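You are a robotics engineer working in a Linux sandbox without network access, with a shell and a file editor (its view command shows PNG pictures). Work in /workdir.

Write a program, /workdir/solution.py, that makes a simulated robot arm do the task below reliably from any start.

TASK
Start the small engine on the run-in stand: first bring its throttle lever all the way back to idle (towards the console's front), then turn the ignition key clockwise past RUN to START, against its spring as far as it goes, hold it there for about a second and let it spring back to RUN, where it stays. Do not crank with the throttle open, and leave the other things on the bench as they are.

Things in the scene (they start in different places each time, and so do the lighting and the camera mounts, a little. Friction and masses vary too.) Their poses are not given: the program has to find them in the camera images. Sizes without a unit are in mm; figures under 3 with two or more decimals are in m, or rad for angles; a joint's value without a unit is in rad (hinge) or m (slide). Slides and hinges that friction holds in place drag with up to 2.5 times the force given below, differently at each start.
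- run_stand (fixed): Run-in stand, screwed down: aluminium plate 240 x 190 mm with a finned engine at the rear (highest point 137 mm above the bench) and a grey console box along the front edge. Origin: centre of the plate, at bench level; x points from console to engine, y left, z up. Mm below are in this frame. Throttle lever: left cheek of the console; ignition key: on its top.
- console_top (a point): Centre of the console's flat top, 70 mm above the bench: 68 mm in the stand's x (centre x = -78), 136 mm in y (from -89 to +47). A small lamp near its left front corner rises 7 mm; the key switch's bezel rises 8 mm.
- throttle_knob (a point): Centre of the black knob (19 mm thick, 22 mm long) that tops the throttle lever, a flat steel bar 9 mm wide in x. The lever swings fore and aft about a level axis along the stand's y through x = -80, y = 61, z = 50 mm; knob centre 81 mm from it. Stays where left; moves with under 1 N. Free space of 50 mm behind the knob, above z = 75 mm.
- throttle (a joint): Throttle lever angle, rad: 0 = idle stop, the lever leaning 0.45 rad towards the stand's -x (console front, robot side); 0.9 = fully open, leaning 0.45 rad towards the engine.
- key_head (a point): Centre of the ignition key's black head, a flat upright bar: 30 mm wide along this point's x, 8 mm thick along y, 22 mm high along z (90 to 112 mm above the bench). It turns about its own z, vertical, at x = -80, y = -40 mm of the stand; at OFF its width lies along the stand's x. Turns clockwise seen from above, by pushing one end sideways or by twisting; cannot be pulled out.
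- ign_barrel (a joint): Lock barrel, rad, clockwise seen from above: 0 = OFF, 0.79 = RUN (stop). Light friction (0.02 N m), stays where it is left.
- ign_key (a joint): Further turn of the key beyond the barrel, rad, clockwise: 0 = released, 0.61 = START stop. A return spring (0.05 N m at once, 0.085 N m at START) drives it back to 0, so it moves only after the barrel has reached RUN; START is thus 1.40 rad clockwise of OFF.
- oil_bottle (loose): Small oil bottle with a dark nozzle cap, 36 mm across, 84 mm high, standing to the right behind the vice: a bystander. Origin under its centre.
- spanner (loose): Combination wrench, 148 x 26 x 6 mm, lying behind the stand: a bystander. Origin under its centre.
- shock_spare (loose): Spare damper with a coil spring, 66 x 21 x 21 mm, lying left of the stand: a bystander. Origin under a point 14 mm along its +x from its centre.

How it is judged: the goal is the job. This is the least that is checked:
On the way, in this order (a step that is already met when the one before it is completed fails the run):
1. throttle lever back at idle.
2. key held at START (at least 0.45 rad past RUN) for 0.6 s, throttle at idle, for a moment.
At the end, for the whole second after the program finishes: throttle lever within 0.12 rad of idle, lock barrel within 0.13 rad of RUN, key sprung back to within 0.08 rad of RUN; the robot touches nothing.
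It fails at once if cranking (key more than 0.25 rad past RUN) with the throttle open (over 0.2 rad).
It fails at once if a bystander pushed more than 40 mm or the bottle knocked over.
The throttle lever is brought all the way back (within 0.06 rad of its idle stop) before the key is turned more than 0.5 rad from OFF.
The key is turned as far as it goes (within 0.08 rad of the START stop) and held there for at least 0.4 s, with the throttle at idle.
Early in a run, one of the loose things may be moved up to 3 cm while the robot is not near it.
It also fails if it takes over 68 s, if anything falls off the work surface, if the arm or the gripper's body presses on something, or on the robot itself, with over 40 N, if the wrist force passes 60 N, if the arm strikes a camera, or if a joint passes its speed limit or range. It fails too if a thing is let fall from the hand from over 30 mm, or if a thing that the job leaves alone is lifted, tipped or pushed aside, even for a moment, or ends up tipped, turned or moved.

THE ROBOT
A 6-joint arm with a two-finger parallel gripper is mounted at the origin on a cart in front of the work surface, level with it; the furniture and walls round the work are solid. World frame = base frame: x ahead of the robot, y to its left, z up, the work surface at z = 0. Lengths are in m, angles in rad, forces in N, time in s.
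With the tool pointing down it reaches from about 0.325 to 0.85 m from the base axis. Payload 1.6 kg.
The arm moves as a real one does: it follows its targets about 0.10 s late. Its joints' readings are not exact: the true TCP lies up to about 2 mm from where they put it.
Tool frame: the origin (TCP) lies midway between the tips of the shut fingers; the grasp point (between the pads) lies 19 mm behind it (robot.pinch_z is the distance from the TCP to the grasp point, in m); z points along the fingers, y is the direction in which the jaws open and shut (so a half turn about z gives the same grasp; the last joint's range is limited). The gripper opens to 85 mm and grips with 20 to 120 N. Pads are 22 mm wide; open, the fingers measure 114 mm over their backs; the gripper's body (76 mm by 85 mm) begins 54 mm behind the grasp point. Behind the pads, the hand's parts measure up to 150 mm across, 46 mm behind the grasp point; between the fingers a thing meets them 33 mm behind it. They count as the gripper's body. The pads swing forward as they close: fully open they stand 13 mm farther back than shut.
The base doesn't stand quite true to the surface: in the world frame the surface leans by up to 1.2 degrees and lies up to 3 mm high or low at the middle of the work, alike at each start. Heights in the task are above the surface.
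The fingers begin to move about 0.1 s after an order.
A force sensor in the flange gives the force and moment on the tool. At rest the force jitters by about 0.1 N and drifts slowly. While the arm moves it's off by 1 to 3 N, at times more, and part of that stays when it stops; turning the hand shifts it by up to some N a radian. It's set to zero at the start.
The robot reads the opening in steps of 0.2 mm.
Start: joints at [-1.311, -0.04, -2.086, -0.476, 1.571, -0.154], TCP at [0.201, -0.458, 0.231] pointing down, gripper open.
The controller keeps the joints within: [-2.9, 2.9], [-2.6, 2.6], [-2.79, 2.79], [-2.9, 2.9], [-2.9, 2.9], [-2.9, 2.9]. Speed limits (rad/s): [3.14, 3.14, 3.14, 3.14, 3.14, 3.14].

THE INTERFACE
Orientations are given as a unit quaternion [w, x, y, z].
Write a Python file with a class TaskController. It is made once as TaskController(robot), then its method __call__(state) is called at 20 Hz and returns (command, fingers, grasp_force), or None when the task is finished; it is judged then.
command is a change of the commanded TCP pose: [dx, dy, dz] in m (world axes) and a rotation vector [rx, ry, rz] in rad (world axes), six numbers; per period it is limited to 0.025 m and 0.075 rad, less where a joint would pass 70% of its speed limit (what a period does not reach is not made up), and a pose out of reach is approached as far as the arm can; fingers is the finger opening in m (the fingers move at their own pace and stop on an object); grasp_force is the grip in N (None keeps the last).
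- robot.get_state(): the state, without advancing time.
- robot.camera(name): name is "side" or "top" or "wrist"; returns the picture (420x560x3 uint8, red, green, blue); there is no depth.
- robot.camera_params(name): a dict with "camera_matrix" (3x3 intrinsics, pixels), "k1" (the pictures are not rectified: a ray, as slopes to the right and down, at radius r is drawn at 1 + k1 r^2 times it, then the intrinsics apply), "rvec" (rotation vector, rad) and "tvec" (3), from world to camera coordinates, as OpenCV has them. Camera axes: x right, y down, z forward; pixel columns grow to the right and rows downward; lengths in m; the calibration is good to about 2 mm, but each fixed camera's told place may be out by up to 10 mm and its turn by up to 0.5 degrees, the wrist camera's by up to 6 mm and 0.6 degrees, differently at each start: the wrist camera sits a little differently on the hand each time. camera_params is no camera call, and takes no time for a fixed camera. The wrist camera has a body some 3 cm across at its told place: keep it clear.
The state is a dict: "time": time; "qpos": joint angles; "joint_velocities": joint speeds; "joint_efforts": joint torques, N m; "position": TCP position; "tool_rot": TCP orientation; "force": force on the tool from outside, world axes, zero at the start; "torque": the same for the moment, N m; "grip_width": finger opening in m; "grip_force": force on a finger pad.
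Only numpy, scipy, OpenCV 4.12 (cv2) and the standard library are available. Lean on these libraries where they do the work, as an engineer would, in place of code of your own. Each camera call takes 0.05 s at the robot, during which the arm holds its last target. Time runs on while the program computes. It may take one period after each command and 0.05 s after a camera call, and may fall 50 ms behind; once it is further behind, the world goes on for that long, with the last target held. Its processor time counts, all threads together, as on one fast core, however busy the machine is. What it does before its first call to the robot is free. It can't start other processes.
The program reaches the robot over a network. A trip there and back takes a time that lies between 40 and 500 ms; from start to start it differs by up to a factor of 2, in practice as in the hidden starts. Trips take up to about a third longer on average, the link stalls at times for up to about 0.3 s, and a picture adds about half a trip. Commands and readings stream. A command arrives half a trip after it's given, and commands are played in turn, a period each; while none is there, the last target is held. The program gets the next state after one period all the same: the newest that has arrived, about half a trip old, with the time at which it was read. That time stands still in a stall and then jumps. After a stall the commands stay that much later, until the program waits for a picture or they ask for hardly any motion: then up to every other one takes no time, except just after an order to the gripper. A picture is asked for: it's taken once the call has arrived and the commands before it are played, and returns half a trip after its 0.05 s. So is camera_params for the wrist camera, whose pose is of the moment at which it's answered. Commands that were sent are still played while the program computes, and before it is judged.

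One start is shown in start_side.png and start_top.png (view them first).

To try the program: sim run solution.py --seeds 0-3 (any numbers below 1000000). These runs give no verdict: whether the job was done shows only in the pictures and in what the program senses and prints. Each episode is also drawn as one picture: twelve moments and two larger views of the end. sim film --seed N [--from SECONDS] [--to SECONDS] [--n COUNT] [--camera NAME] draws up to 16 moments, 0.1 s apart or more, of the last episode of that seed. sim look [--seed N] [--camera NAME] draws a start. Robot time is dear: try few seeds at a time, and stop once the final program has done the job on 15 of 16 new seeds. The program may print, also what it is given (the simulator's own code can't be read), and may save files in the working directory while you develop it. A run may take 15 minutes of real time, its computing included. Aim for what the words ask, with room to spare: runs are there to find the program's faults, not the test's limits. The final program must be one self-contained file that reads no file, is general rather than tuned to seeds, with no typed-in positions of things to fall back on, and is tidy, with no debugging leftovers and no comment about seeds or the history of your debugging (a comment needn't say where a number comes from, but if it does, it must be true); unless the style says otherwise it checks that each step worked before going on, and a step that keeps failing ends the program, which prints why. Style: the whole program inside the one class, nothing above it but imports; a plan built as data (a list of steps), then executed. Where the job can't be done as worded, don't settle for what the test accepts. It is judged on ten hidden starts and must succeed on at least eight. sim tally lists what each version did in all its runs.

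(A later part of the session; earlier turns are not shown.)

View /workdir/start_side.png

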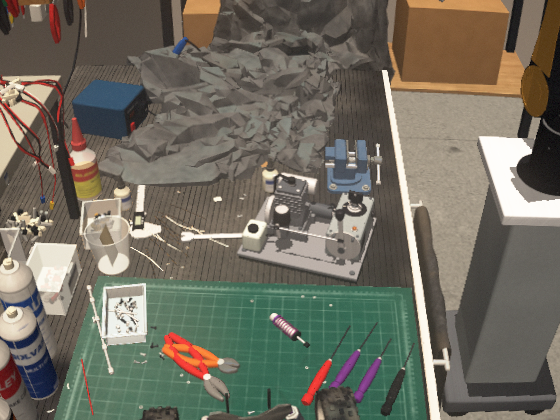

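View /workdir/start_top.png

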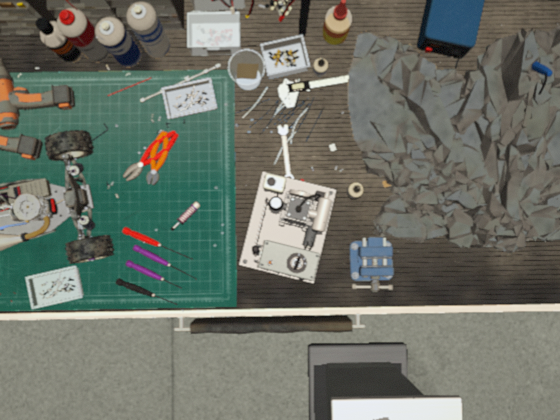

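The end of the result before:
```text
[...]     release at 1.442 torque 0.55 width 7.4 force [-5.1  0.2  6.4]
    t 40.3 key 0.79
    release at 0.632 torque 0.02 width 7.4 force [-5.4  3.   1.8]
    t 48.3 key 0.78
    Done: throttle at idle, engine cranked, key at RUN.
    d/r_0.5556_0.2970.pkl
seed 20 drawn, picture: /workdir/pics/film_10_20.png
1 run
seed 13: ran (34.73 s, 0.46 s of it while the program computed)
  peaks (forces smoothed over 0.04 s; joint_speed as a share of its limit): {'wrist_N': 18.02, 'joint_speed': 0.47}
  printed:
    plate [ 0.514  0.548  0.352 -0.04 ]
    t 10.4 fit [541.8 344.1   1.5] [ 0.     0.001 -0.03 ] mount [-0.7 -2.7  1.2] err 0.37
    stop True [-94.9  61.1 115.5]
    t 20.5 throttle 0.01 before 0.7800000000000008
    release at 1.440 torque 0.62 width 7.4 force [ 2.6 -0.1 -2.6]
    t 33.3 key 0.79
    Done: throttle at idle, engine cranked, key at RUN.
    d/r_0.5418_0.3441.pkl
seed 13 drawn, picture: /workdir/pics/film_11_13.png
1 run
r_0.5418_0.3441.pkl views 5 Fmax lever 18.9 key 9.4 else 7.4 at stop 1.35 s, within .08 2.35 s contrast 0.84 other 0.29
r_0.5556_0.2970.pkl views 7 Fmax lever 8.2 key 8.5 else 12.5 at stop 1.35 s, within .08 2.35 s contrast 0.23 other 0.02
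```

```bash
cd /workdir; python -c "
import pickle,numpy as np,cv2
L,V,*_=pickle.load(open('d/r_0.5556_0.2970.pkl','rb'))
F=np.linalg.norm(L[:,9:12],axis=1)
m=(F>7)&~((L[:,2]<-30)&(L[:,3]<93))
m=np.convolve(m,[1,1,1,1,1],'same')>0
for l in L[m]: print(' '.join('%7.2f'%v for v in l))
cv2.imwrite('m.png',np.vstack([np.hstack([v[0] for v in V[i:i+3]]) for i in (1,4)])[...,::-1])"
```

View /workdir/m.png

```text
   6.75 -141.70   -4.59  173.17 -147.21   -9.00  175.00    0.12    0.00   -5.04   -3.63    0.22   -0.05   84.97    0.00
   6.80 -143.75   -5.67  173.16 -147.21   -9.00  175.00    0.08    0.00   -4.65   -4.47    0.08   -0.04   84.97    0.00
   6.85 -145.44   -6.55  173.17 -147.21   -9.00  175.00    0.05    0.00   -4.82   -5.29    0.10   -0.06   84.97    0.00
   6.90 -146.75   -7.24  173.17 -147.21   -9.00  175.00    0.03    0.00   -5.06   -4.89   -0.04   -0.06   84.97    0.00
   6.95 -147.67   -7.72  173.17 -147.21   -9.00  175.00    0.01    0.00   -5.72   -5.20    0.40   -0.08   84.97    0.00
   7.00 -148.14   -8.03  173.25 -147.21   -9.00  175.00    0.00    0.00   -5.31   -5.10    0.82   -0.06   84.97    0.00
   7.05 -148.24   -8.24  173.44 -147.21   -9.00  175.00   -0.00    0.00   -5.37   -5.21    0.55   -0.08   84.97    0.00
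   7.10 -148.17   -8.39  173.64 -147.21   -9.00  175.00   -0.00    0.00   -5.19   -5.36    0.09   -0.08   84.97    0.00
   7.15 -148.08   -8.52  173.80 -147.21   -9.00  175.00   -0.00    0.00   -4.98   -5.32    0.10   -0.06   84.97    0.00
   7.20 -147.70   -8.98  174.34 -147.85   -8.78  173.95   -0.00    0.00   -5.02   -5.34    0.13   -0.06   84.97    0.00
   7.59 -147.69   -8.99  174.36 -147.46   -9.20  173.96   -0.00    0.00   -5.49   -5.20   -0.13   -0.08   84.97    0.00
   7.64 -147.68   -8.99  174.38 -146.81   -9.89  173.98   -0.00    0.00   -5.38   -5.20   -0.12   -0.07   84.97    0.00
   7.69 -147.69   -8.99  174.38 -145.92  -10.85  174.00   -0.00    0.00   -5.28   -5.20    0.03   -0.06   84.97    0.00
   7.74 -147.67   -8.99  174.41 -144.79  -12.06  174.03   -0.00    0.00   -5.33   -5.17   -0.29   -0.07   84.97    0.00
   7.79 -147.67   -9.01  174.39 -143.45  -13.51  174.06   -0.00    0.00   -5.44   -5.03   -0.03   -0.08   84.97    0.00
   7.84 -147.60   -9.10  174.40 -141.89  -15.18  174.10   -0.00    0.00   -5.13   -4.64   -0.25   -0.08   84.97    0.00
   7.89 -147.40   -9.39  174.39 -140.16  -17.05  174.14   -0.01    0.00   -5.14   -4.80   -0.01   -0.06   84.97    0.00
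   7.94 -147.02   -9.96  174.39 -138.25  -19.09  174.19   -0.03    0.00   -5.45   -5.12   -0.03   -0.07   84.97    0.00
   7.99 -146.43  -10.80  174.40 -136.21  -21.28  174.24   -0.05    0.00   -5.12   -4.97    0.62   -0.09   84.97    0.00
   8.04 -145.67  -11.91  174.40 -134.06  -23.60  174.30   -0.07    0.00   -5.26   -4.61    0.18   -0.09   84.97    0.00
   8.09 -144.74  -13.30  174.39 -131.82  -26.01  174.36   -0.11    0.00   -5.55   -5.36    0.83   -0.09   84.97    0.00
   8.14 -143.60  -14.94  174.34 -129.52  -28.48  174.41   -0.15    0.00   -4.90   -5.56    0.96   -0.09   84.97    0.00
   8.19 -142.11  -16.71  174.33 -127.20  -30.98  174.47   -0.19    0.00   -5.53   -6.07    0.03   -0.10   84.97    0.00
   8.24 -140.35  -18.63  174.40 -124.87  -33.48  174.53   -0.24    0.00   -5.42   -6.52    0.35   -0.10   84.97    0.00
   8.29 -138.39  -20.70  174.50 -122.57  -35.95  174.59   -0.30    0.00   -5.16   -6.97    0.31   -0.11   84.97    0.00
   8.34 -136.30  -22.93  174.58 -120.33  -38.36  174.65   -0.36    0.00   -5.83   -6.78    0.78   -0.11   84.97    0.00
   8.39 -134.11  -25.26  174.66 -118.18  -40.67  174.70   -0.42    0.00   -5.35   -7.03    0.13   -0.13   84.97    0.00
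   8.44 -131.83  -27.67  174.75 -116.14  -42.86  174.75   -0.49    0.00   -5.39   -8.07   -0.22   -0.14   84.97    0.00
   8.49 -129.49  -30.15  174.85 -114.24  -44.91  174.80   -0.55    0.00   -4.99   -8.28   -0.11   -0.15   84.97    0.00
   8.54 -127.14  -32.64  174.93 -112.50  -46.77  174.85   -0.62    0.00   -5.04   -9.86   -0.32   -0.15   84.97    0.00
   8.59 -124.79  -35.12  175.03 -110.95  -48.44  174.88   -0.69    0.00   -5.54   -9.62   -0.04   -0.19   84.97    0.00
   8.64 -122.46  -37.56  175.14 -109.60  -49.89  174.92   -0.75    0.00   -4.56   -9.59    0.02   -0.16   84.97    0.00
   8.69 -120.20  -39.91  175.25 -108.47  -51.11  174.95   -0.81    0.00   -4.36  -11.01   -0.25   -0.18   84.97    0.00
   8.74 -118.05  -42.15  175.35 -107.58  -52.06  174.97   -0.87    0.00   -3.88  -10.81    0.09   -0.19   84.97    0.00
   8.79 -116.01  -44.26  175.47 -106.94  -52.76  174.99   -0.93    0.00   -4.50  -11.15   -0.23   -0.19   84.97    0.00
   8.84 -114.11  -46.23  175.57 -106.55  -53.18  175.00   -0.98    0.00   -4.34  -11.29    0.32   -0.22   84.97    0.00
   8.89 -112.42  -48.03  175.64 -106.42  -53.32  175.00   -1.03    0.00   -3.49  -11.31    0.57   -0.22   84.97    0.00
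   8.94 -110.94  -49.64  175.67 -106.42  -53.32  175.00   -1.07    0.00   -3.48  -11.33    0.43   -0.22   84.97    0.00
   8.99 -109.67  -51.00  175.71 -106.42  -53.32  175.00   -1.11    0.00   -2.82  -11.70    0.33   -0.21   84.97    0.00
   9.04 -108.61  -52.14  175.74 -106.42  -53.32  175.00   -1.14    0.00   -2.23  -11.89   -0.12   -0.22   84.97    0.00
   9.09 -107.80  -53.02  175.75 -106.42  -53.32  175.00   -1.17    0.00   -2.16  -11.58   -0.20   -0.22   84.97    0.00
   9.14 -107.23  -53.62  175.77 -106.42  -53.32  175.00   -1.18    0.00   -2.22  -12.28   -0.16   -0.22   84.97    0.00
   9.19 -106.90  -53.93  175.73 -106.42  -53.32  175.00   -1.19    0.00   -2.47  -11.64    0.14   -0.23   84.97    0.00
   9.24 -106.68  -53.99  175.71 -106.42  -53.32  175.00   -1.20    0.00   -2.06  -11.77   -0.07   -0.24   84.97    0.00
   9.29 -106.53  -53.96  175.69 -106.42  -53.32  175.00   -1.20    0.00   -2.42  -11.67    0.30   -0.23   84.97    0.00
   9.34 -106.43  -53.90  175.66 -106.42  -53.32  175.00   -1.20    0.00   -2.19  -11.81    0.22   -0.22   84.97    0.00
   9.39 -106.35  -53.86  175.61 -106.42  -53.32  175.00   -1.20    0.00   -2.16  -11.77    0.50   -0.24   84.97    0.00
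   9.44 -106.12  -53.72  175.47 -106.98  -53.99  175.56   -1.20    0.00   -2.13  -11.84    0.32   -0.23   84.97    0.00
   9.83 -106.12  -53.73  175.46 -108.99  -54.47  175.54   -1.20    0.00   -2.06  -11.99    0.43   -0.23   84.97    0.00
   9.88 -106.11  -53.73  175.45 -112.24  -55.23  175.50   -1.20    0.00   -2.18  -11.97    0.35   -0.21   84.97    0.00
   9.93 -106.11  -53.72  175.46 -116.56  -56.25  175.46   -1.20    0.00   -2.16  -11.87    0.49   -0.22   84.97    0.00
   9.98 -106.10  -53.72  175.47 -121.72  -57.47  175.41   -1.20    0.00   -2.17  -12.07    0.49   -0.23   84.97    0.00
  10.03 -106.11  -53.72  175.46 -127.48  -58.83  175.35   -1.20    0.00   -1.93  -11.78    0.37   -0.23   84.97    0.00
  10.08 -106.12  -53.73  175.47 -133.55  -60.26  175.28   -1.19    0.00   -2.18  -12.02   -0.38   -0.22   84.97    0.00
  10.13 -106.93  -54.01  175.63 -139.62  -61.70  175.22   -1.18    0.00   -1.77  -11.69    0.05   -0.22   84.97    0.00
  10.18 -109.21  -54.79  175.50 -145.38  -63.06  175.16   -1.15    0.00   -1.44  -11.73   -0.15   -0.22   84.97    0.00
  10.23 -112.69  -55.90  175.30 -150.54  -64.27  175.11   -1.11    0.00   -1.77  -12.31   -0.02   -0.21   84.97    0.00
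  10.28 -117.19  -57.13  175.16 -154.86  -65.29  175.06   -1.06    0.00   -1.90  -11.78    0.31   -0.21   84.97    0.00
  10.33 -122.47  -58.40  175.06 -158.11  -66.06  175.03   -1.00    0.00   -1.95  -12.15    0.44   -0.21   84.97    0.00
  10.38 -128.17  -59.77  175.03 -160.12  -66.54  175.01   -0.94    0.00   -2.84  -12.14    1.09   -0.18   84.97    0.00
  10.43 -134.03  -61.12  175.05 -160.81  -66.70  175.00   -0.88    0.00   -3.56  -10.72    0.84   -0.19   84.97    0.00
  10.48 -139.74  -62.43  175.15 -160.81  -66.70  175.00   -0.81    0.00   -4.22  -10.84    0.76   -0.18   84.97    0.00
  10.53 -144.98  -63.63  175.33 -160.81  -66.70  175.00   -0.75    0.00   -3.64  -10.86   -0.56   -0.18   84.97    0.00
  10.58 -149.67  -64.68  175.42 -160.81  -66.70  175.00   -0.70    0.00   -4.04  -10.43    0.90   -0.16   84.97    0.00
  10.63 -153.57  -65.58  175.39 -160.81  -66.70  175.00   -0.66    0.00   -5.37   -9.07    0.10   -0.16   84.97    0.00
  10.68 -156.39  -66.23  175.35 -160.81  -66.70  175.00   -0.63    0.00   -4.66   -9.17    0.03   -0.14   84.97    0.00
  10.73 -158.00  -66.60  175.36 -160.81  -66.70  175.00   -0.61    0.00   -4.54   -9.61    0.33   -0.16   84.97    0.00
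  10.78 -158.79  -66.75  175.33 -160.81  -66.70  175.00   -0.60    0.00   -4.62   -9.00    0.22   -0.15   84.97    0.00
  10.83 -159.26  -66.80  175.22 -160.81  -66.70  175.00   -0.60    0.00   -4.75   -9.21    0.23   -0.16   84.97    0.00
  10.88 -159.56  -66.79  175.14 -160.81  -66.70  175.00   -0.60    0.00   -4.63   -9.28    0.35   -0.14   84.97    0.00
  10.93 -159.80  -66.76  175.06 -160.81  -66.70  175.00   -0.60    0.00   -4.63   -9.00    0.26   -0.14   84.97    0.00
  10.98 -159.99  -66.71  175.00 -160.81  -66.70  175.00   -0.60    0.00   -4.80   -8.99    0.04   -0.15   84.97    0.00
  11.03 -160.14  -66.66  174.98 -160.81  -66.70  175.00   -0.60    0.00   -4.48   -9.36    0.35   -0.15   84.97    0.00
  11.08 -160.26  -66.61  174.96 -160.81  -66.70  175.00   -0.60    0.00   -4.94   -9.40    0.37   -0.17   84.97    0.00
  11.13 -169.42  -74.85  174.50 -168.61  -74.46  174.52   -0.58    0.00   -4.96   -9.11    0.16   -0.14   84.97    0.00
  11.52 -169.44  -74.86  174.48 -166.94  -72.98  174.52   -0.58    0.00   -4.95   -9.22    0.44   -0.14   84.97    0.00
  11.57 -169.43  -74.87  174.48 -164.17  -70.54  174.53   -0.58    0.00   -4.83   -9.18    0.41   -0.15   84.97    0.00
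  11.62 -169.43  -74.87  174.49 -160.36  -67.17  174.54   -0.58    0.00   -4.91   -9.40    0.30   -0.15   84.97    0.00
  11.67 -169.44  -74.87  174.49 -155.55  -62.92  174.56   -0.58    0.00   -4.88   -9.16    0.42   -0.16   84.97    0.00
  11.72 -169.46  -74.84  174.48 -149.82  -57.86  174.58   -0.58    0.00   -4.80   -8.99    0.60   -0.15   84.97    0.00
  11.77 -169.53  -74.66  174.40 -143.25  -52.05  174.60   -0.58    0.00   -5.16   -9.32    0.66   -0.15   84.53    0.00
  11.82 -169.09  -73.90  173.88 -135.94  -45.59  174.62   -0.58    0.00   -5.53   -8.98    0.28   -0.14   78.40    0.00
  11.87 -167.18  -72.15  173.75 -127.98  -38.57  174.65   -0.57    0.00   -5.49   -8.29   -0.20   -0.15   71.61    0.00
  11.92 -164.01  -69.41  173.81 -119.51  -31.08  174.67   -0.56    0.00   -5.74   -8.73   -0.59   -0.15   64.61    0.00
  11.97 -159.81  -65.78  173.93 -110.64  -23.24  174.70   -0.54    0.00   -6.05   -9.09    0.25   -0.16   57.38    0.00
  12.02 -154.73  -61.34  173.97 -101.50  -15.17  174.73   -0.52    0.00   -6.12   -9.77   -0.05   -0.15   49.93    0.00
  12.07 -148.78  -56.12  174.04  -92.22   -6.98  174.76   -0.50    0.00   -5.56   -8.92    0.60   -0.13   42.27    0.00
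  12.12 -142.01  -50.17  174.11  -82.95    1.22  174.79   -0.48    0.00   -5.55   -8.34    0.13   -0.16   34.38    0.00
  12.17 -134.34  -43.54  174.35  -73.80    9.29  174.82   -0.45    0.00   -4.98   -7.95   -0.55   -0.14   26.28    0.00
  12.22 -125.99  -36.34  174.71  -64.93   17.13  174.84   -0.42    0.00   -5.71   -8.47    0.72   -0.15   18.40    0.00
  12.27 -117.41  -28.81  174.79  -56.46   24.61  174.87   -0.38    0.00   -5.55   -8.56   -0.16   -0.12   10.51    0.00
  12.32 -108.54  -20.98  174.81  -48.51   31.64  174.90   -0.35    0.00   -5.33   -7.79    0.39   -0.13    3.07    0.00
  12.37  -99.42  -12.93  174.85  -41.19   38.10  174.92   -0.32    0.00   -5.05   -7.62    0.14   -0.12    0.00    0.00
  12.42  -90.18   -4.79  174.90  -34.62   43.90  174.94   -0.28    0.00   -5.51   -7.77   -0.97   -0.10    0.00    0.00
  12.47  -81.01    3.32  174.94  -28.89   48.97  174.96   -0.25    0.00   -5.90   -6.38   -0.24   -0.12    0.00    0.00
  12.52  -72.01   11.27  174.96  -24.08   53.21  174.97   -0.21    0.00   -5.57   -6.51   -0.99   -0.11    0.00    0.00
  12.57  -63.32   18.95  174.97  -20.27   56.58  174.98   -0.18    0.00   -5.36   -5.98   -0.46   -0.10    0.00    0.00
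  12.62  -55.06   26.27  175.00  -17.50   59.02  174.99   -0.15    0.00   -5.31   -5.71   -0.03   -0.08    0.00    0.00
  12.67  -47.37   33.09  175.01  -15.83   60.50  175.00   -0.12    0.00   -5.22   -6.07   -0.28   -0.08    0.00    0.00
  12.72  -40.34   39.31  175.00  -15.27   61.00  175.00   -0.09    0.00   -5.65   -6.50   -1.23   -0.10    0.00    0.00
  12.77  -34.08   44.86  175.00  -15.27   61.00  175.00   -0.07    0.00   -4.80   -5.83   -0.37   -0.08    0.00    0.00
  12.82  -28.68   49.67  174.99  -15.27   61.00  175.00   -0.05    0.00   -4.88   -5.90   -0.64   -0.07    0.00    0.00
  12.87  -24.22   53.63  175.00  -15.27   61.00  175.00   -0.03    0.00   -5.68   -5.21   -0.39   -0.07    0.00    0.00
  12.92  -20.76   56.71  174.98  -15.27   61.00  175.00   -0.02    0.00   -4.94   -5.14    0.10   -0.07    0.00    0.00
  12.97  -18.31   58.86  174.98  -15.27   61.00  175.00   -0.01    0.00   -5.41   -5.36    0.22   -0.09    0.00    0.00
  13.02  -16.87   60.08  174.99  -15.27   61.00  175.00   -0.01    0.00   -5.04   -4.97   -0.05   -0.09    0.00    0.00
  13.07  -16.23   60.61  174.97  -15.27   61.00  175.00   -0.00    0.00   -5.25   -4.98    0.34   -0.07    0.00    0.00
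  13.12  -15.96   60.80  174.97  -15.27   61.00  175.00   -0.00    0.00   -5.97   -4.99    0.27   -0.10    0.00    0.00
  13.17  -15.83   60.87  174.99  -15.27   61.00  175.00   -0.00    0.00   -5.98   -5.01    0.06   -0.08    0.00    0.00
  13.22  -15.75   60.90  174.99  -15.75   60.90  174.73   -0.00    0.00   -5.82   -5.17   -0.06   -0.08    0.00    0.00
  13.27  -15.70   60.93  175.01  -15.75   60.90  173.96   -0.00    0.00   -5.83   -5.28    0.33   -0.08    0.00    0.00
  13.32  -15.65   60.94  175.00  -15.73   60.90  172.70   -0.00    0.00   -5.81   -4.94    0.14   -0.09    0.00    0.00
  13.37  -15.63   60.95  174.99  -15.72   60.91  170.97   -0.00    0.00   -5.88   -4.94    0.02   -0.10    0.00    0.00
  13.42  -15.60   60.97  174.99  -15.70   60.91  168.79   -0.00    0.00   -5.83   -5.03    0.35   -0.07    0.00    0.00
  13.47  -15.60   61.00  174.96  -15.68   60.91  166.20   -0.00    0.00   -5.75   -5.25    0.29   -0.10    0.00    0.00
  13.52  -15.60   60.98  174.80  -15.66   60.92  163.25   -0.00    0.00   -5.72   -4.98    0.26   -0.06    0.00    0.00
  13.57  -15.63   60.95  174.30  -15.63   60.92  159.99   -0.00    0.00   -5.82   -4.95    0.10   -0.09    0.00    0.00
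  13.62  -15.23   61.17  173.88  -15.60   60.93  156.47   -0.00    0.00   -6.07   -5.14    0.44   -0.09    0.00    0.00
  13.67  -14.71   61.41  173.13  -15.57   60.94  152.76   -0.00    0.00   -5.57   -5.11    1.06   -0.07    0.00    0.00
  13.72  -14.67   61.44  171.29  -15.54   60.94  148.91   -0.00    0.00   -4.95   -5.43    0.71   -0.05    0.00    0.00
  13.77  -14.82   61.36  168.71  -15.51   60.95  144.99   -0.00    0.00   -5.36   -5.49    0.27   -0.06    0.00    0.00
  13.82  -14.95   61.29  165.75  -15.48   60.96  141.08   -0.00    0.00   -5.01   -5.41    0.46   -0.08    0.00    0.00
  13.87  -15.06   61.25  162.52  -15.45   60.96  137.23   -0.00    0.00   -5.46   -4.82   -0.26   -0.07    0.00    0.00
  13.92  -15.14   61.22  159.02  -15.42   60.97  133.52   -0.00    0.00   -5.32   -5.16   -0.22   -0.07    0.00    0.00
  13.97  -15.19   61.20  155.34  -15.39   60.97  130.00   -0.00    0.00   -5.65   -5.57    0.64   -0.08    0.00    0.00
  14.02  -15.22   61.18  151.51  -15.36   60.98  126.73   -0.00    0.00   -4.95   -5.23   -0.12   -0.07    0.00    0.00
< truncated lines 127-291 >
  23.07  -88.39   60.49  114.42  -88.73   61.00  115.00    0.00    0.00   -4.47   -5.13   -0.24   -0.06    0.00    0.00
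  23.12  -88.39   60.49  114.42  -88.98   61.00  115.00    0.00    0.00   -4.78   -5.50   -0.34   -0.06    0.00    0.00
  23.17  -88.39   60.49  114.40  -89.23   61.00  115.00    0.00    0.00   -4.68   -5.32   -0.11   -0.06    0.00    0.00
  23.22  -88.40   60.49  114.41  -89.48   61.00  115.00    0.00    0.00   -4.58   -5.53   -0.09   -0.05    0.00    0.00
  23.27  -88.40   60.49  114.41  -89.73   61.00  115.00    0.00    0.00   -4.52   -5.34   -0.25   -0.06    0.00    0.00
  23.32  -88.39   60.49  114.42  -89.98   61.00  115.00    0.00    0.00   -4.49   -5.20   -0.24   -0.05    0.00    0.00
  23.37  -88.39   60.48  114.42  -90.23   61.00  115.00    0.00    0.00   -4.51   -5.09    0.07   -0.05    0.00    0.00
  23.42  -88.54   60.46  114.40  -90.48   61.00  115.00    0.00    0.00   -4.56   -5.48   -0.03   -0.05    0.00    0.00
  23.47  -88.75   60.48  114.39  -90.73   61.00  115.00    0.00    0.00   -4.62   -5.29    0.27   -0.05    0.00    0.00
  23.52  -88.99   60.49  114.40  -90.98   61.00  115.00    0.00    0.00   -4.56   -5.23   -0.07   -0.06    0.00    0.00
  23.57  -89.24   60.49  114.40  -91.23   61.00  115.00    0.00    0.00   -4.55   -5.42   -0.25   -0.07    0.00    0.00
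  23.62  -89.42   60.45  114.45  -91.48   61.00  115.00    0.00    0.00   -4.41   -5.27   -0.25   -0.07    0.00    0.21
  23.67  -89.60   60.42  114.49  -91.73   61.00  115.00    0.00    0.00   -4.23   -5.13   -0.45   -0.07    0.00    0.22
  24.02  -91.32   60.22  114.44  -93.48   61.00  115.00    0.00    0.00   -4.28   -5.13   -0.49   -0.06    0.00    0.21
  24.07  -91.55   60.19  114.43  -93.73   61.00  115.00    0.00    0.00   -4.34   -5.32   -0.64   -0.06    0.00    0.21
  24.12  -91.78   60.15  114.43  -93.98   61.00  115.00    0.00    0.00   -4.44   -5.47   -0.41   -0.07    0.00    0.21
  24.17  -92.03   60.14  114.42  -94.23   61.00  115.00    0.00    0.00   -3.97   -5.70   -0.32   -0.07    0.00    0.21
  24.22  -92.28   60.12  114.43  -94.48   61.00  115.00    0.00    0.00   -4.35   -5.35   -0.51   -0.05    0.00    0.21
  24.27  -92.57   60.17  114.41  -94.73   61.00  115.00    0.00    0.00   -4.18   -5.66   -0.55   -0.06    0.00    0.21
  24.32  -92.86   60.21  114.38  -94.98   61.00  115.00    0.00    0.00   -4.31   -5.40   -0.37   -0.06    0.00    0.21
  24.37  -93.12   60.25  114.40  -95.23   61.00  115.00    0.00    0.00   -4.05   -5.60   -0.48   -0.07    0.00    0.20
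  24.97  -94.64   59.79  115.15  -94.88   61.00  115.00    0.00    0.00    4.37   -2.74   -3.06   -0.11    0.00    3.69
  25.02  -94.72   59.75  115.25  -93.69   61.00  115.00    0.00    0.00    5.03   -3.15   -3.65   -0.10    0.00    4.04
  25.07  -94.81   59.66  115.31  -92.37   61.00  115.00    0.00    0.00    5.45   -3.11   -4.04   -0.11    0.00    4.95
  25.12  -94.83   59.66  115.30  -90.98   61.00  115.00    0.00    0.00    5.69   -2.91   -4.39   -0.11    0.00    5.01
  25.17  -94.83   59.66  115.30  -89.59   61.00  115.00    0.00    0.00    5.99   -3.08   -4.36   -0.10    0.00    5.00
  25.22  -94.81   59.66  115.30  -88.27   61.00  115.00    0.00    0.00    5.74   -3.06   -4.46   -0.10    0.00    4.90
  25.27  -94.58   59.82  115.51  -87.09   61.00  115.00    0.00    0.00    0.66   -5.76   -1.57   -0.08    0.00    2.29
  25.32  -94.27   59.95  115.37  -86.10   61.00  115.00    0.00    0.00   -3.47   -6.48    0.21   -0.06   -0.00    0.82
  25.37  -93.78   60.38  115.12  -85.35   61.00  115.00    0.00    0.00   -5.06   -5.71   -0.54   -0.08   -0.00    0.00
  25.42  -93.27   61.36  114.89  -84.89   61.00  115.00   -0.00    0.00   -5.79   -5.84   -0.29   -0.07    0.00    0.00
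  25.47  -92.41   62.46  114.83  -84.73   61.00  115.00   -0.00    0.00   -5.46   -5.11    0.10   -0.06    0.00    0.00
  25.52  -90.80   62.39  114.78  -84.73   61.00  115.87   -0.00    0.00   -5.11   -4.82    0.33   -0.07    0.00    0.00
  25.57  -89.22   62.14  114.70  -84.73   61.00  118.44   -0.00    0.00   -5.32   -5.04   -0.11   -0.08    0.00    0.00
  25.62  -87.79   61.83  114.63  -84.73   60.99  122.55   -0.00    0.00   -5.27   -4.99   -0.32   -0.07    0.00    0.00
  25.67  -86.61   61.55  114.57  -84.73   60.99  127.97   -0.00    0.00   -5.26   -5.34   -0.24   -0.08    0.00    0.00
  25.72  -85.75   61.30  114.51  -84.73   60.98  134.38   -0.00    0.00   -5.30   -5.44    0.13   -0.07    0.00    0.00
  25.77  -85.24   61.07  114.48  -84.73   60.97  141.41   -0.00    0.00   -4.99   -5.29   -0.30   -0.08    0.00    0.00
  25.82  -85.03   60.87  114.59  -84.73   60.97  148.65   -0.00    0.00   -4.97   -5.40    0.29   -0.07    0.00    0.00
  25.87  -85.32   60.48  114.97  -84.73   60.96  155.68    0.00    0.00   -5.49   -5.34   -1.08   -0.08    0.00    0.00
  25.92  -85.40   60.29  117.58  -84.73   60.96  162.09    0.00    0.00   -5.64   -5.49   -0.47   -0.08    0.00    0.00
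  25.97  -85.17   60.30  122.25  -84.73   60.95  167.51    0.00    0.00   -4.77   -5.03   -0.55   -0.06    0.00    0.00
  26.02  -84.89   60.42  128.29  -84.73   60.95  171.62    0.00    0.00   -4.59   -5.01   -0.11   -0.08    0.00    0.00
  26.07  -84.73   60.51  134.99  -84.73   60.94  174.19    0.00    0.00   -4.91   -5.76   -0.55   -0.06    0.00    0.00
  26.12  -84.61   60.56  142.05  -84.73   60.94  175.06    0.00    0.00   -5.42   -5.34   -0.55   -0.06    0.00    0.00
  26.17  -84.49   60.62  149.22  -85.91   61.06  175.06    0.00    0.00   -5.52   -5.54   -0.68   -0.07    0.00    0.00
  26.22  -84.38   60.67  156.05  -89.40   61.40  175.06    0.00    0.00   -5.61   -5.27    0.14   -0.07    0.00    0.00
  26.27  -84.29   60.72  162.18  -95.07   61.95  175.06    0.00    0.00   -5.49   -5.11    0.73   -0.07    0.00    0.00
  26.32  -84.21   60.76  167.24 -102.70   62.70  175.05    0.00    0.00   -4.95   -5.13    0.94   -0.08    0.00    0.00
  26.37  -84.19   60.72  170.89 -112.00   63.61  175.05    0.00    0.00   -4.73   -5.32    0.83   -0.07    0.00    0.00
  26.42  -84.27   60.65  173.04 -122.61   64.65  175.04    0.00    0.00   -5.03   -5.18    0.48   -0.06    0.00    0.00
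  26.47  -84.67   60.45  174.09 -134.12   65.77  175.04    0.00    0.00   -4.82   -4.92   -0.49   -0.07    0.44    0.00
  26.52  -85.86   60.04  175.11 -146.10   66.95  175.03    0.00    0.00   -4.02   -5.21   -0.02   -0.08    7.23    0.00
  26.72 -113.77   61.43  174.61 -189.49   71.19  175.01    0.00    0.00   -3.82   -5.58   -0.01   -0.07   37.01    0.00
  26.77 -124.50   62.63  174.65 -197.12   71.94  175.01    0.00    0.00   -3.96   -5.66    0.36   -0.07   41.83    0.00
  26.82 -136.00   63.91  174.69 -202.79   72.49  175.00    0.00    0.00   -4.68   -6.04   -0.23   -0.07   42.05    0.00
  26.87 -148.02   65.46  174.73 -206.28   72.83  175.00    0.00    0.00   -4.84   -5.49   -0.30   -0.06   42.05    0.00
  26.92 -160.46   67.62  174.75 -207.46   72.95  175.00   -0.00    0.00   -5.37   -5.37    0.53   -0.07   42.05    0.00
  26.97 -171.77   69.13  174.78 -207.46   72.95  175.00   -0.00    0.00   -5.29   -4.97    0.90   -0.06   42.05    0.00
  27.02 -181.80   70.12  174.80 -207.46   72.95  175.00   -0.00    0.00   -5.63   -5.43    0.19   -0.07   42.05    0.00
  27.07 -190.46   70.96  174.80 -207.46   72.95  175.00   -0.00    0.00   -5.28   -4.65    0.28   -0.06   42.05    0.00
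  27.12 -197.37   71.65  174.81 -207.46   72.95  175.00   -0.00    0.00   -5.67   -4.84    0.09   -0.08   42.05    0.00
  27.17 -202.31   72.12  174.77 -207.46   72.95  175.00   -0.00    0.00   -6.02   -5.06    0.10   -0.05   42.05    0.00
  27.22 -205.15   72.38  174.73 -207.46   72.95  175.00   -0.00    0.00   -5.88   -4.77    0.28   -0.07   42.05    0.00
  27.27 -206.33   72.47  174.68 -207.46   72.95  175.00   -0.00    0.00   -5.32   -5.41    0.14   -0.07   42.05    0.00
  27.32 -206.72   72.46  174.62 -207.46   72.95  175.00   -0.00    0.00   -5.01   -5.46    0.18   -0.07   42.05    0.00
  27.37 -206.84   72.41  174.53 -207.46   72.95  175.00    0.00    0.00   -4.84   -5.18    0.31   -0.06   42.05    0.00
  27.42 -207.05   72.36  174.40 -206.24   71.81  174.48    0.00    0.00   -5.14   -5.33    0.51   -0.07   42.05    0.00
  27.80 -207.06   72.39  174.42 -204.31   70.10  174.49    0.00    0.00   -4.87   -4.89   -0.02   -0.07   42.05    0.00
  27.85 -207.07   72.41  174.43 -201.15   67.30  174.50    0.00    0.00   -4.93   -4.45   -0.02   -0.07   42.05    0.00
  28.05 -207.03   72.37  174.43 -177.74   46.57  174.60    0.00    0.00   -5.29   -4.24    0.20   -0.06   42.05    0.00
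  28.10 -206.07   71.41  174.42 -169.80   39.53  174.63   -0.00    0.00   -4.98   -4.91    0.03   -0.07   42.05    0.00
  28.15 -203.93   69.30  174.42 -161.32   32.02  174.67   -0.00    0.00   -5.39   -4.82    0.67   -0.08   42.05    0.00
  28.20 -200.64   65.98  174.42 -152.47   24.19  174.70   -0.00    0.00   -5.27   -4.89    0.32   -0.08   42.05    0.00
  28.25 -196.15   61.65  174.34 -143.44   16.19  174.74   -0.00    0.00   -4.89   -4.87   -0.39   -0.08   42.05    0.00
  28.30 -190.31   56.59  174.43 -134.41    8.19  174.78   -0.00    0.00   -5.64   -4.59   -0.37   -0.07   42.05    0.00
  28.35 -183.50   50.74  174.56 -125.57    0.36  174.81   -0.00    0.00   -4.95   -4.71    0.13   -0.07   42.05    0.00
  28.40 -175.98   44.22  174.66 -117.09   -7.15  174.85   -0.00    0.00   -4.73   -4.58    0.16   -0.07   42.05    0.00
  28.45 -167.82   37.15  174.79 -109.14  -14.19  174.88    0.00    0.00   -5.34   -3.81    0.31   -0.07   42.05    0.00
  28.50 -159.17   29.67  174.94 -101.90  -20.61  174.91    0.00    0.00   -5.90   -5.08   -0.45   -0.08   42.05    0.00
  28.55 -150.23   21.92  175.08  -95.50  -26.28  174.94    0.00    0.00   -6.26   -5.01    0.39   -0.08   42.05    0.00
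  28.60 -141.22   13.99  175.18  -90.07  -31.08  174.96    0.00    0.00   -4.64   -5.37    0.57   -0.09   42.05    0.00
  28.65 -132.32    6.08  175.21  -85.73  -34.92  174.98    0.00    0.00   -4.90   -4.66    0.69   -0.09   42.05    0.00
  28.70 -123.65   -1.61  175.25  -82.57  -37.72  174.99    0.00    0.00   -4.85   -5.55    1.42   -0.06   42.05    0.00
  28.75 -115.38   -8.97  175.30  -80.65  -39.43  175.00    0.00    0.00   -4.75   -4.84    0.85   -0.08   42.05    0.00
  28.80 -107.65  -15.91  175.33  -80.00  -40.00  175.00    0.00    0.00   -5.05   -4.43   -0.17   -0.07   42.05    0.00
  28.85 -100.52  -22.48  175.34  -80.00  -40.00  174.81    0.00    0.00   -5.18   -5.21   -0.37   -0.07   42.05    0.00
  28.90  -93.96  -28.91  175.34  -80.00  -40.00  174.24    0.00    0.00   -4.35   -4.69   -0.57   -0.07   42.05    0.00
  28.95  -88.92  -33.41  175.29  -80.00  -40.00  173.30    0.00    0.00   -5.80   -4.56    0.13   -0.09   42.05    0.00
  29.00  -85.05  -36.74  175.23  -80.00  -40.00  171.99    0.00    0.00   -5.10   -5.31    0.41   -0.07   42.05    0.00
  29.05  -82.39  -38.93  175.18  -80.00  -40.00  170.33    0.00    0.00   -4.92   -5.30    0.20   -0.08   42.05    0.00
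  29.10  -80.93  -40.04  175.09  -80.00  -40.00  168.33    0.00    0.00   -4.69   -4.73    0.49   -0.08   42.05    0.00
  29.15  -80.37  -40.36  174.95  -80.00  -40.00  166.01    0.00    0.00   -5.41   -4.52    0.11   -0.09   42.05    0.00
  29.20  -80.44  -40.33  174.39  -80.00  -40.00  163.40    0.00    0.00   -5.14   -4.80    0.20   -0.07   42.05    0.00
  29.25  -80.52  -39.78  173.80  -80.00  -40.00  160.50   -0.00    0.00   -5.43   -5.61   -0.23   -0.08   42.05    0.00
  29.30  -80.39  -38.43  173.45  -80.00  -40.00  157.36   -0.00    0.00   -5.54   -4.77    0.32   -0.08   42.05    0.00
  29.35  -79.94  -38.42  172.46  -80.00  -40.00  154.00   -0.00    0.00   -5.55   -5.10    1.17   -0.07   42.05    0.00
  29.40  -80.03  -38.38  170.55  -80.00  -40.00  150.45   -0.00    0.00   -5.34   -4.94    0.32   -0.08   42.05    0.00
  29.45  -80.28  -38.21  168.20  -80.00  -40.00  146.74   -0.00    0.00   -5.77   -5.42    0.10   -0.07   42.05    0.00
  29.50  -80.33  -38.43  165.58  -80.00  -40.00  142.90   -0.00    0.00   -5.07   -5.41    0.34   -0.08   42.05    0.00
  29.55  -80.34  -38.72  162.70  -80.00  -40.00  138.98   -0.00    0.00   -4.95   -5.06    0.16   -0.07   42.05    0.00
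  29.60  -80.33  -38.99  159.60  -80.00  -40.00  135.00   -0.00    0.00   -5.30   -5.41    0.36   -0.07   42.05    0.00
  29.65  -80.31  -39.19  156.32  -80.00  -40.00  131.00   -0.00    0.00   -5.10   -5.36   -0.04   -0.06   42.05    0.00
  29.70  -80.30  -39.36  152.82  -80.00  -40.00  127.02   -0.00    0.00   -5.25   -5.43   -0.15   -0.07   42.05    0.00
  29.75  -80.29  -39.51  149.17  -80.00  -40.00  123.10   -0.00    0.00   -5.04   -5.22    1.04   -0.05   42.05    0.00
  29.80  -80.27  -39.61  145.39  -80.00  -40.00  119.26   -0.00    0.00   -5.74   -4.50    0.34   -0.07   42.05    0.00
  29.85  -80.27  -39.70  141.50  -80.00  -40.00  115.55   -0.00    0.00   -5.17   -5.53    0.57   -0.07   42.05    0.00
  29.90  -80.27  -39.76  137.55  -80.00  -40.00  112.00   -0.00    0.00   -5.29   -5.17    0.25   -0.07   42.05    0.00
  29.95  -80.26  -39.81  133.56  -80.00  -40.00  108.64   -0.00    0.00   -5.30   -5.35    0.31   -0.08   42.05    0.00
  30.00  -80.27  -39.84  129.56  -80.00  -40.00  105.50   -0.00    0.00   -4.99   -5.31    0.45   -0.07   42.05    0.00
  30.05  -80.28  -39.87  125.60  -80.00  -40.00  102.60   -0.00    0.00   -5.98   -5.17    0.31   -0.07   42.05    0.00
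  30.10  -80.27  -39.88  121.73  -80.00  -40.00   99.99   -0.00    0.00   -5.37   -5.09    0.11   -0.09   42.05    0.00
  30.15  -80.28  -39.89  117.94  -80.00  -40.00   97.67   -0.00    0.00   -5.40   -5.22    0.10   -0.07   42.05    0.00
  30.20  -80.28  -39.90  114.30  -80.00  -40.00   95.67   -0.00    0.00   -5.62   -4.91    0.24   -0.08   42.05    0.00
  30.25  -80.28  -39.91  110.82  -80.00  -40.00   94.01   -0.00    0.00   -5.08   -5.22   -0.04   -0.08   42.05    0.00
  30.30  -80.30  -39.91  107.54  -80.00  -40.00   92.70   -0.00    0.00   -5.19   -4.54    0.51   -0.06   42.05    0.00
  30.35  -80.30  -39.92  104.50  -80.00  -40.00   91.76   -0.00    0.00   -5.32   -5.54   -0.13   -0.07   42.05    0.00
  30.40  -80.30  -39.93  101.70  -80.00  -40.00   91.19   -0.00    0.00   -5.52   -5.59    0.74   -0.08   42.05    0.00
  30.45  -80.29  -39.93   99.21  -80.00  -40.00   91.00   -0.00    0.00   -5.43   -5.71    0.12   -0.08   42.05    0.00
  30.50  -80.30  -39.93   97.02  -80.00  -40.00   91.00   -0.00    0.00   -5.51   -5.27    0.25   -0.07   42.05    0.00
  30.55  -80.31  -39.93   95.13  -80.00  -40.00   91.00   -0.00    0.00   -5.36   -4.74   -0.35   -0.08   42.05    0.00
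  30.60  -80.31  -39.93   93.60  -80.00  -40.00   91.00   -0.00    0.00   -5.24   -4.75    0.04   -0.08   42.05    0.00
  30.65  -80.29  -39.93   92.44  -80.00  -40.00   91.00   -0.00    0.00   -5.46   -4.99   -0.32   -0.08   42.05    0.00
  30.70  -80.30  -39.93   91.63  -80.00  -40.00   91.00   -0.00    0.00   -5.63   -5.11    0.31   -0.09   42.05    0.00
```

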